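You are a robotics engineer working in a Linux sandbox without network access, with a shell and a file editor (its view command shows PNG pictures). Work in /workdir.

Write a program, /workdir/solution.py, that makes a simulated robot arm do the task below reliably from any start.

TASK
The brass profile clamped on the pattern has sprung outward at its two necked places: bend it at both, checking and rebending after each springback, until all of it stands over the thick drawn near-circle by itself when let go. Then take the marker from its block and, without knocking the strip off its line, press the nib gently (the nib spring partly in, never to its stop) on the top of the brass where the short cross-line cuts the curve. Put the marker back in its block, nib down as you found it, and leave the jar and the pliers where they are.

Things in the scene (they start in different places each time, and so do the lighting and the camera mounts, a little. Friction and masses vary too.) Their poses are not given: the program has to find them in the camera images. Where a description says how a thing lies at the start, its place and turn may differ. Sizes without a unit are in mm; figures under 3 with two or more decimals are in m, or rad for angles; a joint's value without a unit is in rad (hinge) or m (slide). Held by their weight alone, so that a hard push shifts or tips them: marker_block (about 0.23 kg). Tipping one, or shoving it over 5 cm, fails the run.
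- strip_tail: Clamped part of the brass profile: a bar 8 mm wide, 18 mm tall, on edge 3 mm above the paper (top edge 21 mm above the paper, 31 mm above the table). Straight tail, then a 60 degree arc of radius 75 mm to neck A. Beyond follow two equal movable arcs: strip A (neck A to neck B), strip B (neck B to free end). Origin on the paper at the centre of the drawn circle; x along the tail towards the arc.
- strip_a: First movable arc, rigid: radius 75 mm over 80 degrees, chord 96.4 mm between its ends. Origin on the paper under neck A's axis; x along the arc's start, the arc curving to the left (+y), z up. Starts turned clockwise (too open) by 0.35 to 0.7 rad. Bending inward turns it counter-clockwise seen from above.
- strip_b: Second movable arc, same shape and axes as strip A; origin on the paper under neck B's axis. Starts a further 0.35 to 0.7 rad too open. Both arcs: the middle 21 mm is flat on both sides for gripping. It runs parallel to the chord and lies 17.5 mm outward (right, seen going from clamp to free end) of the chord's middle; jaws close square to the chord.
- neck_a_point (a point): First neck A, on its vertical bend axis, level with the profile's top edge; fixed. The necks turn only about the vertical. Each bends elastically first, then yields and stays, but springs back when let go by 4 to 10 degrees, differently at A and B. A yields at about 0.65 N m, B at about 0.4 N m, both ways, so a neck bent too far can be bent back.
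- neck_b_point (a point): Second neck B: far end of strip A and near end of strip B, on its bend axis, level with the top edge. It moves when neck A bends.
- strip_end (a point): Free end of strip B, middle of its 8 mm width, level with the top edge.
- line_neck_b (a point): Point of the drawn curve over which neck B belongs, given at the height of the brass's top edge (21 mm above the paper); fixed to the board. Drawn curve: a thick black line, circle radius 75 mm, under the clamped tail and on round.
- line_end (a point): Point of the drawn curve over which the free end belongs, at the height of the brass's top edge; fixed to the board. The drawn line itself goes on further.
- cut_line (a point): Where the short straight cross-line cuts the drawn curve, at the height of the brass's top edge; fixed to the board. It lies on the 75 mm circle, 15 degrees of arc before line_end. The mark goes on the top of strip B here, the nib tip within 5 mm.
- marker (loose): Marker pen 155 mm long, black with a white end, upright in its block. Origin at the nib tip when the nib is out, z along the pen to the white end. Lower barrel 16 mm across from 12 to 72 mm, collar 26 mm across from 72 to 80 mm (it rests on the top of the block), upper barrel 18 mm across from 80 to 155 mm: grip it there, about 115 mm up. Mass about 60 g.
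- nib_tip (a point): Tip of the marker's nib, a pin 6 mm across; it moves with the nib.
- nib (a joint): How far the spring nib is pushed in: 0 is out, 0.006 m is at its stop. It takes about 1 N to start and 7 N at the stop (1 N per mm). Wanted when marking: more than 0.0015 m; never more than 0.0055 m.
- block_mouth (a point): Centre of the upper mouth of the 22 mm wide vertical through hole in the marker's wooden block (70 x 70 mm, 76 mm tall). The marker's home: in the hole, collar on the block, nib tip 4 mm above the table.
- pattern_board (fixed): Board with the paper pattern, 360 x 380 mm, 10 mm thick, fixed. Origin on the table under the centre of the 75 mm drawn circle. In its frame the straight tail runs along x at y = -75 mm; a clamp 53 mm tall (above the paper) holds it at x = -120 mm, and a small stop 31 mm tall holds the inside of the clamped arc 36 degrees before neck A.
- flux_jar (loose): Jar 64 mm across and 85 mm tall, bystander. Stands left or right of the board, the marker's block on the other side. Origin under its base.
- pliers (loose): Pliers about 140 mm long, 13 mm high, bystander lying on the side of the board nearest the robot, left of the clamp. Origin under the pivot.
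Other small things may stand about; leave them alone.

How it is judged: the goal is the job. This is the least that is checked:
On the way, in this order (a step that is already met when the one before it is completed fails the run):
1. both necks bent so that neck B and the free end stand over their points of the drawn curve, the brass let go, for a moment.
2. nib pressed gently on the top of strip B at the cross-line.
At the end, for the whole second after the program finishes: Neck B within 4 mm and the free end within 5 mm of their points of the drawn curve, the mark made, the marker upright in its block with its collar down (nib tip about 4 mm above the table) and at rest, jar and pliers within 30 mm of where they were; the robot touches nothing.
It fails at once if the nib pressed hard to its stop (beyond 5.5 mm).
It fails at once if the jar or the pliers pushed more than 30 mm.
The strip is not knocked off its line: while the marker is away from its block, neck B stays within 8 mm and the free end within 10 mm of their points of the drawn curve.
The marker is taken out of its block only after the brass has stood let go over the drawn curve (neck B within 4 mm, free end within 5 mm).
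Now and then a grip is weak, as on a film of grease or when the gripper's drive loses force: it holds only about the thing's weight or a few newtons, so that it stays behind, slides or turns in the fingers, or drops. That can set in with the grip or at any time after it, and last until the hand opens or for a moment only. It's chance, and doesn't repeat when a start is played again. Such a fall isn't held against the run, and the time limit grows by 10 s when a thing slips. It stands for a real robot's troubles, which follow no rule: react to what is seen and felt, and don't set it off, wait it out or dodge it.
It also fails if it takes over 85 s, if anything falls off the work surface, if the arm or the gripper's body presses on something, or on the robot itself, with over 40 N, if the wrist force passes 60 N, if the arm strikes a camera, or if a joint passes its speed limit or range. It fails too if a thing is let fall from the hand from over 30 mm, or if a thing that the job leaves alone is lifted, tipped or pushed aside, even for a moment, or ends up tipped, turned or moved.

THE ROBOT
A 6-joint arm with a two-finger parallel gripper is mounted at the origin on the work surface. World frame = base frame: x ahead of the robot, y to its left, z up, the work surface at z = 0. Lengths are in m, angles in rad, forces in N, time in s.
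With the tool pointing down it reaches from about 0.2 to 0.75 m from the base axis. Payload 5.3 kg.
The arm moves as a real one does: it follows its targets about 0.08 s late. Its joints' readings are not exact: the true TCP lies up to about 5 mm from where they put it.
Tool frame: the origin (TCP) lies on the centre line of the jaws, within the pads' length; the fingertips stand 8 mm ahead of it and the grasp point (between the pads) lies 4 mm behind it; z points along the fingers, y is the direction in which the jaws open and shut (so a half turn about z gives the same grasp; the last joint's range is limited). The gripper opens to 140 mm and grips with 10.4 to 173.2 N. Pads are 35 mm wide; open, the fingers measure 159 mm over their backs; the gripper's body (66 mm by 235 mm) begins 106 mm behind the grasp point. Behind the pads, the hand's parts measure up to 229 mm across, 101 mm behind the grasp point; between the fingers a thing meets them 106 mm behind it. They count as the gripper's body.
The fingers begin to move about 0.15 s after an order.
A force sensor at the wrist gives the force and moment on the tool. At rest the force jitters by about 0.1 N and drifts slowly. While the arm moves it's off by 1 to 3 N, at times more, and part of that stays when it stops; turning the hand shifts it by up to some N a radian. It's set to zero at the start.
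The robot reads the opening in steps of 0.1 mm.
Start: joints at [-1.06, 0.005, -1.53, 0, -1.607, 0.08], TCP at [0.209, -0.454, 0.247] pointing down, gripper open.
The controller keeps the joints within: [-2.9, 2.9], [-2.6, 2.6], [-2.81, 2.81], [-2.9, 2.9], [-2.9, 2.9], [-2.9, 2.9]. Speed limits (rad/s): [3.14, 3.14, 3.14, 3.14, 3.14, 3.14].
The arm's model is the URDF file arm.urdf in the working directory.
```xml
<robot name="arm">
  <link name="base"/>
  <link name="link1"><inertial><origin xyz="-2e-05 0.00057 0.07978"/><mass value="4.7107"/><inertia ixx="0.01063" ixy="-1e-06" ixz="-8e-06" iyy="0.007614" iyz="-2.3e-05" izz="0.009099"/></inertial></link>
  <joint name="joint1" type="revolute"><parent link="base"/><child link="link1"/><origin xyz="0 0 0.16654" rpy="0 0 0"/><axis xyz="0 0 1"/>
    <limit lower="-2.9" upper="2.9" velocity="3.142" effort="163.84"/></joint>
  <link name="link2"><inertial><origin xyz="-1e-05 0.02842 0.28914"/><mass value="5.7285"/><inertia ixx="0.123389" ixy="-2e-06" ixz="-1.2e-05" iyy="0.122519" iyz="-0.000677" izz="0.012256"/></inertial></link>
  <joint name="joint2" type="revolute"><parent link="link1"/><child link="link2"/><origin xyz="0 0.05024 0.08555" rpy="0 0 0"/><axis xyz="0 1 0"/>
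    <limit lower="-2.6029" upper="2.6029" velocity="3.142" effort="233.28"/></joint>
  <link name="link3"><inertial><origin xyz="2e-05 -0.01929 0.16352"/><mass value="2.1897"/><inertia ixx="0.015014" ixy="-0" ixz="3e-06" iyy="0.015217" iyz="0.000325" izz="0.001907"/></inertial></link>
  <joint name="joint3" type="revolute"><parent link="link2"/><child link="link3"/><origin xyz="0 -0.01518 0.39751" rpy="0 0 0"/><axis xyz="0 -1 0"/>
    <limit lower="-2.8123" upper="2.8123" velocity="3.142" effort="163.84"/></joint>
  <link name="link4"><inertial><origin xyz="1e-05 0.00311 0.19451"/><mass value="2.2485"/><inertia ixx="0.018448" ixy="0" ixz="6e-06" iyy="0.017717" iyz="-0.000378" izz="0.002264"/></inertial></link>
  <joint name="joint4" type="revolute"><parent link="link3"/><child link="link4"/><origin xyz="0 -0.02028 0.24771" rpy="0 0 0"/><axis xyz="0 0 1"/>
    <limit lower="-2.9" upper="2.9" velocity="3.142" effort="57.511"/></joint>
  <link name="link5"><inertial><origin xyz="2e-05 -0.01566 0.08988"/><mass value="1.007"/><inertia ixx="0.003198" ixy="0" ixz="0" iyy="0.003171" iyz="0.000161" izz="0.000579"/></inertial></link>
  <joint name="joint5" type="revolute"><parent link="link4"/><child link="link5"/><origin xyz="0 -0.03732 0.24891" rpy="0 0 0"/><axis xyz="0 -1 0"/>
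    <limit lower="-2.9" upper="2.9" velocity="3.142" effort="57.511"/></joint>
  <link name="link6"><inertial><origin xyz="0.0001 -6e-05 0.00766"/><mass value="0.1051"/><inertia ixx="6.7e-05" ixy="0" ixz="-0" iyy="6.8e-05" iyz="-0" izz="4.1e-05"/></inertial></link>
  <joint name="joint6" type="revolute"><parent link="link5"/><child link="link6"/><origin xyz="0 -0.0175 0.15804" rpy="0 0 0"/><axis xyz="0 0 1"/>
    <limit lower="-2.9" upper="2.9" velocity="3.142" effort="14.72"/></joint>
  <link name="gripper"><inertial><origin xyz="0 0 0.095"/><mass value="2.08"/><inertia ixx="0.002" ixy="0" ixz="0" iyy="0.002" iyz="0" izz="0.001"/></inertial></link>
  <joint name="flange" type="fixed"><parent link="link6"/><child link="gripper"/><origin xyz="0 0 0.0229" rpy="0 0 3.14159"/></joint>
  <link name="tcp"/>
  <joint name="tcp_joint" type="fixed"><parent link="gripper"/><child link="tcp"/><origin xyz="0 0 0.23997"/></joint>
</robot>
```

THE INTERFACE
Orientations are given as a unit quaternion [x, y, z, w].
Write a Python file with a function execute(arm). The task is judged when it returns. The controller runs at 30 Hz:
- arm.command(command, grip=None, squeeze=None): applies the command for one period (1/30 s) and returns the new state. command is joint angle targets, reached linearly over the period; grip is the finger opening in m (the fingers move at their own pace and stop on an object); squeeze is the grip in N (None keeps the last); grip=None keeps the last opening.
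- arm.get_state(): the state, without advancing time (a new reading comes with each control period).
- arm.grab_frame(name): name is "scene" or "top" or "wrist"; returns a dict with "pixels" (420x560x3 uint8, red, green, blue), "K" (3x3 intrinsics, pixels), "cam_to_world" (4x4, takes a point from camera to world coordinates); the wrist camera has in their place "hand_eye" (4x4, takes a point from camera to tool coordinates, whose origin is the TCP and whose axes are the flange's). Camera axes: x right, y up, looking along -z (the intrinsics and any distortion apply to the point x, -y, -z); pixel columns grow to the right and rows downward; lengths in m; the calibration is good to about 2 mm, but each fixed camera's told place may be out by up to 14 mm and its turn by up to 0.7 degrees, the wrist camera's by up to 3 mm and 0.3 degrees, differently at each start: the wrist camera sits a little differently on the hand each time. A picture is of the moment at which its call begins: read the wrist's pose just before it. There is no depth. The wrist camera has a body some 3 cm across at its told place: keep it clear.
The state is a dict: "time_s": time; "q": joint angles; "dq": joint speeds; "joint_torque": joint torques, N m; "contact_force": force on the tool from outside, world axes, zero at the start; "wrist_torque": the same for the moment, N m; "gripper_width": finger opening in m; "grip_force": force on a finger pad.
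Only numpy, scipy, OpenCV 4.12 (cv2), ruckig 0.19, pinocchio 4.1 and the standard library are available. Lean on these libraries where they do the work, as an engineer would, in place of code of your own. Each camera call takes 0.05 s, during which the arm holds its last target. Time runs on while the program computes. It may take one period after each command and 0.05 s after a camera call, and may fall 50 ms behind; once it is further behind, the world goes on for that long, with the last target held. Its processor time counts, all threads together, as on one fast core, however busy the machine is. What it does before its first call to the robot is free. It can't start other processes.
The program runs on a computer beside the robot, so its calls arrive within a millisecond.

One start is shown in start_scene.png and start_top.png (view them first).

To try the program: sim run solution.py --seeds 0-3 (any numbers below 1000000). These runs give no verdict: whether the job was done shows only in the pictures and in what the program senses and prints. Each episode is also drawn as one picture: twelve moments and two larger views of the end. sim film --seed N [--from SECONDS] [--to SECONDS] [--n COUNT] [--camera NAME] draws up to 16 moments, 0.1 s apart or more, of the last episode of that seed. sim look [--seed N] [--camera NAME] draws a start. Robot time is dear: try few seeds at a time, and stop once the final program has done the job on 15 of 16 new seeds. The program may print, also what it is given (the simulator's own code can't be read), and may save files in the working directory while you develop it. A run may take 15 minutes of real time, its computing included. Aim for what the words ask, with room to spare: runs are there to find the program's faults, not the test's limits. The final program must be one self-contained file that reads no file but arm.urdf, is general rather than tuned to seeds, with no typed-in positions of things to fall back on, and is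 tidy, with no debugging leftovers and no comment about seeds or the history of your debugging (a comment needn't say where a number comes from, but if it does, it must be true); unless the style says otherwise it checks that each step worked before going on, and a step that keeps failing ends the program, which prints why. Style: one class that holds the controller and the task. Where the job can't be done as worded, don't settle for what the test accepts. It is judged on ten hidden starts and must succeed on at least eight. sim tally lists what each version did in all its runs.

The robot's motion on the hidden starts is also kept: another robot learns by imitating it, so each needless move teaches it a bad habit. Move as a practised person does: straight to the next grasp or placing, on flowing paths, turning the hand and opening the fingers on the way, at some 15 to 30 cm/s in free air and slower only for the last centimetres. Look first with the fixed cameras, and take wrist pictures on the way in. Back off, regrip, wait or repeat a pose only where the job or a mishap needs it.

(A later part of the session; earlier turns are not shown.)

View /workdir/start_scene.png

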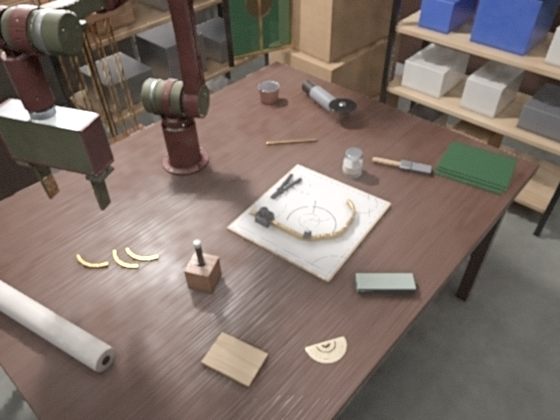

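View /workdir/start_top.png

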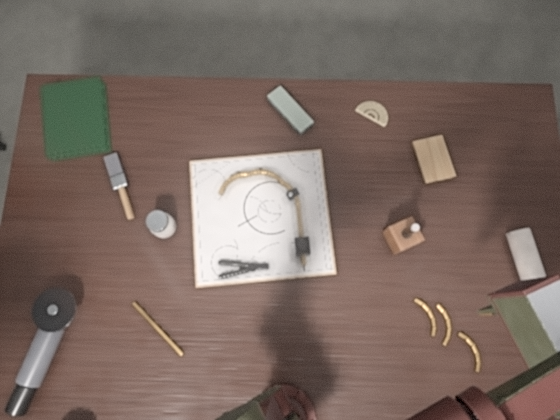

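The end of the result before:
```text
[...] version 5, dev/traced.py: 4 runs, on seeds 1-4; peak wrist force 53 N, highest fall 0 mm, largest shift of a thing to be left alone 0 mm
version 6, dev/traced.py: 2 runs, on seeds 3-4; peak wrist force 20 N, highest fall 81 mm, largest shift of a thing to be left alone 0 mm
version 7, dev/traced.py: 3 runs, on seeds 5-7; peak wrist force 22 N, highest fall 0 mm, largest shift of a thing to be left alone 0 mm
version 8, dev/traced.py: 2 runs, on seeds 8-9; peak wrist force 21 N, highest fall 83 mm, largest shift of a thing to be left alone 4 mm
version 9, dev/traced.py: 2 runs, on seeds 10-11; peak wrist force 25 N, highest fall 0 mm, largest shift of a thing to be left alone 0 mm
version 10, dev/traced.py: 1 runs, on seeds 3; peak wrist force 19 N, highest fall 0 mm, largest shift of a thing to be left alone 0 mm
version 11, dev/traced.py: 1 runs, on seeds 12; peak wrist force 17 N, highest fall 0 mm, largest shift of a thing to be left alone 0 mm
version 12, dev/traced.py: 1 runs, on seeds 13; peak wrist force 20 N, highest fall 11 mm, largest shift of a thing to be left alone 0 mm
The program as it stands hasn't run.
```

```bash
cd /workdir && cat dev/x_mish.py; sed -n 1,40p dev/t5.py; cat dev/show.py; python3 dev/show.py data/run_221108884.pkl 22 48 10 | head -120
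```

```text
# development-only mishaps, chosen by the MODE line appended below
_tick=getattr(BrassBender.tick,'raw',BrassBender.tick)
def _t2(self):
    done=self.__dict__.setdefault('_done',set())
    def once(n):
        if n in MODE and n not in done: done.add(n);print('EMULATE',n,round(self.state['time_s'],2));return True
    if self.grip is None and self.home is None and self.opening==0 and self.state['grip_force']>50:
        self._b=getattr(self,'_b',0)+1
        if self._b>35 and once('brass'): self.squeeze=10.4
    if self.holding() and self.grip.look is not None:
        d=np.linalg.norm(self.pose[:2]-self.home[:2]);h=self.nib_height()
        if d<.01 and h>.0045 and once('behind'): self.opening=.022;self._n=14
        elif d<.01 and h>.03 and ('behind' not in MODE or not getattr(self,'_n',0)) and once('felt'): self._f=8
        elif d>.03 and once('drop_near'): self.opening=.03;self._n=7
        elif d>.17 and once('drop_mid'): self.opening=.03;self._n=7
        elif d>.15 and h<.024 and once('drop_cut'): self._late=14
        elif d>.15 and h<.024: self._pressed=1
        elif getattr(self,'_pressed',0) and d<.2 and once('drop_back'): self.opening=.03;self._n=7
    if getattr(self,'_late',0):
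        self._late-=1
        if not self._late: self.opening=.021;self._n=22
    if getattr(self,'_n',0):
        self._n-=1
        if not self._n and self.grip is not None: self.opening=0.
    _tick(self)
    if getattr(self,'_f',0): self._f-=1;self.state=dict(self.state,grip_force=3.)
_t2.raw=_tick;BrassBender.tick=_t2
import sys,pickle,glob,time;sys.path.insert(0,'.')
from solution import *
np.set_printoptions(precision=2,suppress=True,linewidth=200)
class Fake:
    def __init__(s,fr,st): s.fr=fr;s.st=st
    def get_state(s): return s.st
    def grab_frame(s,n): return s.fr[n]
if __name__=='__main__':
  for f in sorted(glob.glob('data/start*')):
    d=pickle.load(open(f,'rb'));b=BrassBender(Fake(d,d['state']));t=time.process_time();b.survey();t=time.process_time()-t
    b.wrist_view(True)
    print(b.board*1e3,b.bend,b.home_on_board*1e3,b.mount_shift*1e3,round(t,2))
  for f in sorted(glob.glob('data/survey*')):
    d=pickle.load(open(f,'rb'));a=Fake(d,d['w'][0]['state']);b=BrassBender(a);b.survey()
    for k,w in enumerate(d['w'][1:]):
        a.fr={'wrist':w};a.st=w['state'];t=time.process_time();v=b.wrist_view(k<8)
        if k<8: fit=b.measure_pattern(v,30 if k==0 else 6);print(b.mount_shift*1e3,b.board[:3]*1e3,np.degrees(b.bend),np.bincount(b.part[fit.matched]),round(time.process_time()-t,3))
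        else:
            b.table_z=b.board[2];h=transform(b.board_matrix(),b.home_on_board);b.home,sc=b.search_marker(v,h,[.06,.06],.0015);print(h*1e3,b.home*1e3,sc,end=' ');fit=b.fit_marker_end(v);print(fit.value*1e3,fit.matched.sum())
import sys,pickle,numpy as np;sys.path+=['.','dev']
from mont import mont
from survey import fk
np.set_printoptions(precision=2,suppress=True,linewidth=200)
d=pickle.load(open(sys.argv[1],'rb'))
mont([f['pixels'] for f in d['frames'] if f['name']=='wrist'],4)
a=list(map(float,sys.argv[2:]))
for t0,t1,st in zip(a[::3],a[1::3],a[2::3]):
  for s,q,g in [l for l in d['log'] if t0<=l[0]['time_s']<=t1][::int(st)]:
    T=fk(s['q']);C=fk(q);yaw=lambda T:np.degrees(np.arctan2(T[1,0],T[0,0]))
    print(f"{s['time_s']:.2f}",C[:3,3]*1e3,(T-C)[:3,3]*1e3,f"{yaw(C):.1f} {yaw(T)-yaw(C):.2f}",s['contact_force'],s['wrist_torque'][2].round(2),round(s['gripper_width']*1e3,1),round(s['grip_force']))
  print()
22.02 [528.62 117.84 143.35] [-0.2   0.87  0.94] 23.8 0.08 [ 1.96 -2.17 -0.57] 0.08 17.5 16
22.35 [528.62 117.84 138.37] [0.04 0.13 1.13] 23.8 0.01 [ 1.4  -1.76  1.25] 0.07 17.5 16
22.68 [528.62 117.84 135.55] [ 0.1  -0.03  0.6 ] 23.8 -0.00 [ 1.18 -1.66  2.36] 0.08 17.6 16
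23.02 [528.62 117.84 134.44] [ 0.07 -0.04  0.12] 23.8 0.00 [ 0.91 -1.32  3.39] 0.08 17.6 16
23.40 [528.62 117.84 140.14] [ 0.06 -0.04 -5.63] 23.8 0.00 [ 1.07 -1.44  3.5 ] 0.07 17.6 16
23.73 [528.64 112.24 186.95] [ -0.61   3.42 -16.43] 23.8 0.02 [ 1.93 -1.27 -0.38] 0.09 21.0 0
24.07 [528.9   43.17 220.96] [ 0.4  18.36 -5.88] 23.8 0.06 [ 2.98 -1.32  0.15] 0.07 21.0 0
24.40 [529.17 -26.83 221.94] [ 0.24  4.37 -2.2 ] 23.8 -0.08 [ 1.93 -4.94  0.48] 0.09 0.5 0
24.73 [529.17 -26.83 223.01] [-0.15 -0.52 -1.94] 23.8 -0.05 [ 1.79 -2.46 -0.99] 0.08 41.4 0
25.07 [529.17 -26.83 251.94] [ 0.05 -0.07 -4.54] 23.8 -0.06 [ 1.72 -1.59 -0.33] 0.06 49.9 0
25.40 [529.17 -26.83 269.99] [0.14 1.06 0.18] 23.8 0.02 [ 1.45 -1.9   0.49] 0.07 49.9 0
25.73 [529.17 -26.83 270.  ] [-0.02  0.21 -0.1 ] 23.8 0.01 [ 2.04 -2.11 -0.04] 0.08 49.9 0
26.35 [523.55 -22.08 246.88] [ 2.27 -2.32  9.37] 23.8 -0.02 [ 2.41 -2.61  1.73] 0.08 49.9 0
26.68 [503.79  -5.4  165.6 ] [ 3.06 -3.57 14.58] 23.8 0.00 [ 2.02 -2.34 -1.72] 0.08 49.9 0
27.02 [495.17   1.87 130.14] [-0.68 -0.47 -0.33] 23.8 0.02 [ 1.56 -1.75 -1.02] 0.08 49.9 0
27.48 [495.18   1.91 129.95] [ 0.05 -0.11  0.32] 23.9 -0.04 [ 1.84 -2.12  0.11] 0.08 49.9 0
27.81 [502.6    2.56 120.53] [-3.05 -0.41  6.54] 32.2 -3.11 [ 1.85 -2.24  1.04] 0.08 32.2 0
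28.14 [520.16   4.11  98.28] [-7.09 -0.8   5.32] 51.9 -4.17 [ 1.92 -2.75 -0.68] 0.09 32.0 0
28.48 [537.19   5.61  76.68] [-6.5  -0.8   4.81] 71.1 -3.57 [ 3.32 -1.18 -0.42] 0.1 32.0 0
28.81 [542.46   6.07  70.  ] [-2.86 -0.51  1.09] 77.0 -0.27 [ 3.62 -1.62 -0.36] 0.13 32.0 0
29.14 [542.46   6.07  64.87] [ 0.66 -0.21  3.34] 77.0 -0.02 [ 3.33 -1.8   0.16] 0.1 32.0 0
29.48 [542.46   6.07  51.55] [ 1.89 -0.1   4.06] 77.0 -0.01 [ 3.13 -1.6  -0.2 ] 0.12 32.0 0
29.81 [542.46   6.07  47.73] [ 1.4  -0.21  0.82] 77.0 -0.01 [ 1.57 -2.84 18.91] 0.11 32.0 9
30.14 [542.46   6.07  50.22] [ 1.4  -0.2  -1.66] 77.0 -0.01 [ 1.56 -2.67 18.85] 0.11 32.0 9
30.48 [542.46   6.07  50.22] [ 1.35  0.31 -1.77] 77.0 0.04 [ 3.93 -0.97  7.58] 0.11 0.6 4
30.81 [542.46   6.07  50.22] [ 1.36  0.37 -1.76] 77.0 0.05 [ 4.18 -1.02  7.71] 0.12 0.5 4
31.14 [542.46   6.07  50.22] [ 1.36  0.37 -1.76] 77.0 0.05 [ 4.27 -1.19  7.58] 0.12 0.5 4
31.48 [542.46   6.07  53.82] [ 1.26  0.37 -5.46] 77.0 0.05 [ 3.49 -1.61  0.25] 0.1 47.9 0
31.81 [542.46   6.07  98.22] [ -1.23   0.15 -15.86] 77.0 0.05 [ 3.35 -1.45 -0.68] 0.11 49.9 0
32.14 [542.46   6.07 158.22] [ -0.22   0.24 -15.02] 77.0 0.04 [ 3.75 -1.17 -0.52] 0.11 49.9 0
32.48 [542.46   6.07 218.22] [  0.1    0.27 -14.99] 77.0 0.04 [ 3.5  -1.75 -0.99] 0.1 49.9 0
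32.81 [542.46   6.07 265.15] [ 0.42  0.29 -7.08] 77.0 0.04 [ 3.43 -1.45  1.12] 0.11 49.9 0
33.14 [542.46   6.07 270.  ] [-0.1   0.25  0.47] 77.0 0.04 [ 3.4  -1.52 -0.22] 0.11 49.9 0
33.67 [541.99   5.69 268.46] [0.43 0.64 2.28] 77.0 0.04 [ 3.54 -1.62 -0.4 ] 0.09 49.9 0
34.00 [526.51  -7.07 217.73] [ 4.57  5.26 15.63] 77.0 0.17 [ 4.25 -1.32  1.06] 0.11 49.9 0
34.33 [503.62 -25.94 142.72] [ 2.36  3.99 10.54] 77.0 0.16 [ 2.57 -3.28 -1.04] 0.12 49.9 0
34.67 [499.73 -29.14 130.  ] [-0.07  0.46 -0.12] 77.0 0.07 [ 3.41 -1.46 -0.17] 0.12 49.9 0
35.10 [499.92 -28.13 128.19] [-0.03 -1.09  1.65] 77.0 0.03 [ 3.45 -1.66  0.27] 0.11 48.8 0
35.43 [503.23 -10.45  96.31] [ 0.13 -6.48 11.51] 76.6 -0.05 [ 3.82 -1.63  0.52] 0.09 32.0 0
35.77 [505.91   3.86  70.5 ] [-0.39 -1.12  1.76] 76.3 0.05 [ 3.65 -1.38 -0.52] 0.13 32.0 0
36.10 [505.96   4.14  68.21] [0.43 0.05 1.6 ] 76.3 0.02 [ 3.69 -1.7   0.73] 0.12 32.0 0
36.43 [505.96   4.14  55.55] [-0.05  0.    2.53] 76.3 0.02 [ 3.4  -1.7   0.18] 0.11 32.0 0
36.77 [505.96   4.14  42.22] [-0.    0.01  2.56] 76.3 0.02 [ 3.28 -1.63  0.27] 0.13 32.0 0
37.10 [505.96   4.14  28.89] [0.02 0.01 2.59] 76.3 0.02 [ 3.13 -1.49  0.49] 0.1 32.0 0
37.43 [505.96   4.14  17.8 ] [-0.08  0.01  1.17] 76.3 0.02 [ 3.61 -1.97 -0.52] 0.11 32.0 0
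37.77 [505.96   4.14  17.33] [-0.    0.01 -0.05] 76.3 0.03 [ 3.45 -1.59  0.06] 0.1 25.5 0
38.10 [505.96   4.14  23.03] [ 0.    0.01 -5.75] 76.3 0.02 [ 3.44 -1.42 -0.12] 0.11 16.8 40
38.43 [505.96   4.14  71.33] [ -1.76  -0.15 -16.26] 76.3 0.02 [ 3.43 -1.95 -0.69] 0.11 16.8 40
38.77 [507.59   4.2  116.19] [-1.95 -0.08 -7.95] 76.4 -0.10 [ 2.78 -2.09  1.27] 0.12 16.8 40
39.10 [561.17   6.02 120.  ] [-15.8    1.55   4.21] 80.3 -1.11 [ 3.13 -0.76 -0.67] 0.1 16.8 40
39.43 [649.61   9.02 120.  ] [-15.17   2.06   4.84] 86.6 -1.10 [ 4.56 -1.58 -1.29] 0.1 16.8 40
39.77 [680.82  10.08 118.93] [0.02 2.41 4.87] 88.8 -0.00 [ 4.3  -0.62 -0.35] 0.11 16.8 40
40.10 [680.85  10.08  85.19] [ 0.97  0.71 13.56] 88.8 0.00 [ 3.77 -1.57 -0.29] 0.11 16.8 40
40.43 [680.85  10.08  45.15] [-0.57  0.18  3.9 ] 88.8 -0.02 [ 3.81 -1.04 -1.27] 0.1 16.8 40
40.77 [680.85  10.08  41.79] [0.09 0.23 0.4 ] 88.8 -0.02 [ 3.76 -1.58 -1.02] 0.12 16.8 40
41.10 [680.85  10.08  35.43] [-0.02  0.22  1.37] 88.8 -0.02 [ 3.82 -1.05 -0.98] 0.11 16.8 40
41.43 [680.85  10.08  28.76] [-0.04  0.22  1.23] 88.8 -0.02 [ 3.45 -1.32 -0.58] 0.11 16.8 40
41.77 [680.85  10.08  22.09] [-0.03  0.22  1.25] 88.8 -0.02 [ 3.76 -1.26 -0.99] 0.11 16.8 40
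42.10 [680.85  10.08  17.33] [-0.11  0.21  0.09] 88.8 -0.02 [ 3.87 -1.27 -0.93] 0.12 16.8 40
42.43 [680.85  10.08  17.33] [-0.06  0.21 -0.11] 88.8 -0.02 [ 3.94 -1.11  0.19] 0.12 31.0 0
42.77 [680.85  10.08  18.39] [-0.06  0.21 -1.18] 88.8 -0.02 [ 3.91 -1.21  0.06] 0.12 32.0 0
43.10 [680.85  10.08  53.46] [ -3.17  -0.01 -18.8 ] 88.8 -0.02 [ 3.19 -0.68 -1.26] 0.11 32.0 0
43.43 [680.84   9.87 110.95] [ -0.24   0.42 -13.45] 88.8 -0.01 [ 3.64 -1.89  0.05] 0.1 32.0 0
43.77 [680.34 -14.42 129.99] [ 0.21  6.6  -1.03] 88.8 0.06 [ 3.93 -1.67  0.22] 0.1 32.0 0
44.10 [680.19 -21.92 130.  ] [-0.31 -0.93 -0.57] 88.8 -0.04 [ 3.68 -1.57 -0.06] 0.12 32.0 0
44.54 [680.21 -20.45 127.74] [-0.11 -3.23  1.87] 88.9 0.10 [ 4.03 -1.66  0.19] 0.11 32.0 0
44.88 [680.35  -8.05 108.55] [ 0.39 -4.17 12.79] 89.2 0.22 [ 2.19 -1.08  0.31] 0.12 32.0 0
45.21 [680.54   7.36  84.71] [ 1.75 -5.04 12.68] 89.6 0.38 [ 3.95 -2.77 -0.54] 0.1 32.0 0
45.54 [680.67  18.2   67.93] [ 1.59 -3.39  8.27] 89.8 0.50 [ 4.35 -4.11 -2.59] 0.08 32.0 0
45.88 [680.68  18.91  66.29] [ 0.6  -0.68  2.75] 89.9 0.25 [ 4.05 -3.08 -1.52] 0.09 32.0 0
46.21 [680.68  18.91  55.04] [ 0.05 -0.06  5.61] 89.9 0.33 [ 3.78 -3.13 -1.39] 0.08 32.0 0
46.54 [680.68  18.91  41.71] [0.16 0.03 3.17] 89.9 0.08 [ 3.53 -2.67 -1.65] 0.08 32.0 0
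46.88 [680.68  18.91  28.91] [-0.08  0.09  2.19] 89.9 0.02 [ 3.92 -3.05 -1.87] 0.06 32.0 0
47.21 [680.68  18.91  26.83] [-0.1   0.07 -0.13] 89.9 0.01 [ 3.77 -3.24 -1.63] 0.07 32.0 0
47.54 [680.68  18.91  26.83] [-0.08  0.07 -0.13] 89.9 0.00 [ 6.15 -2.9  -2.43] -0.02 17.9 3
47.88 [680.68  18.91  35.23] [ 0.05  0.3  -8.37] 89.9 -0.06 [ 3.88 -3.26 -2.36] 0.1 17.2 40
```

View /tmp/a.png

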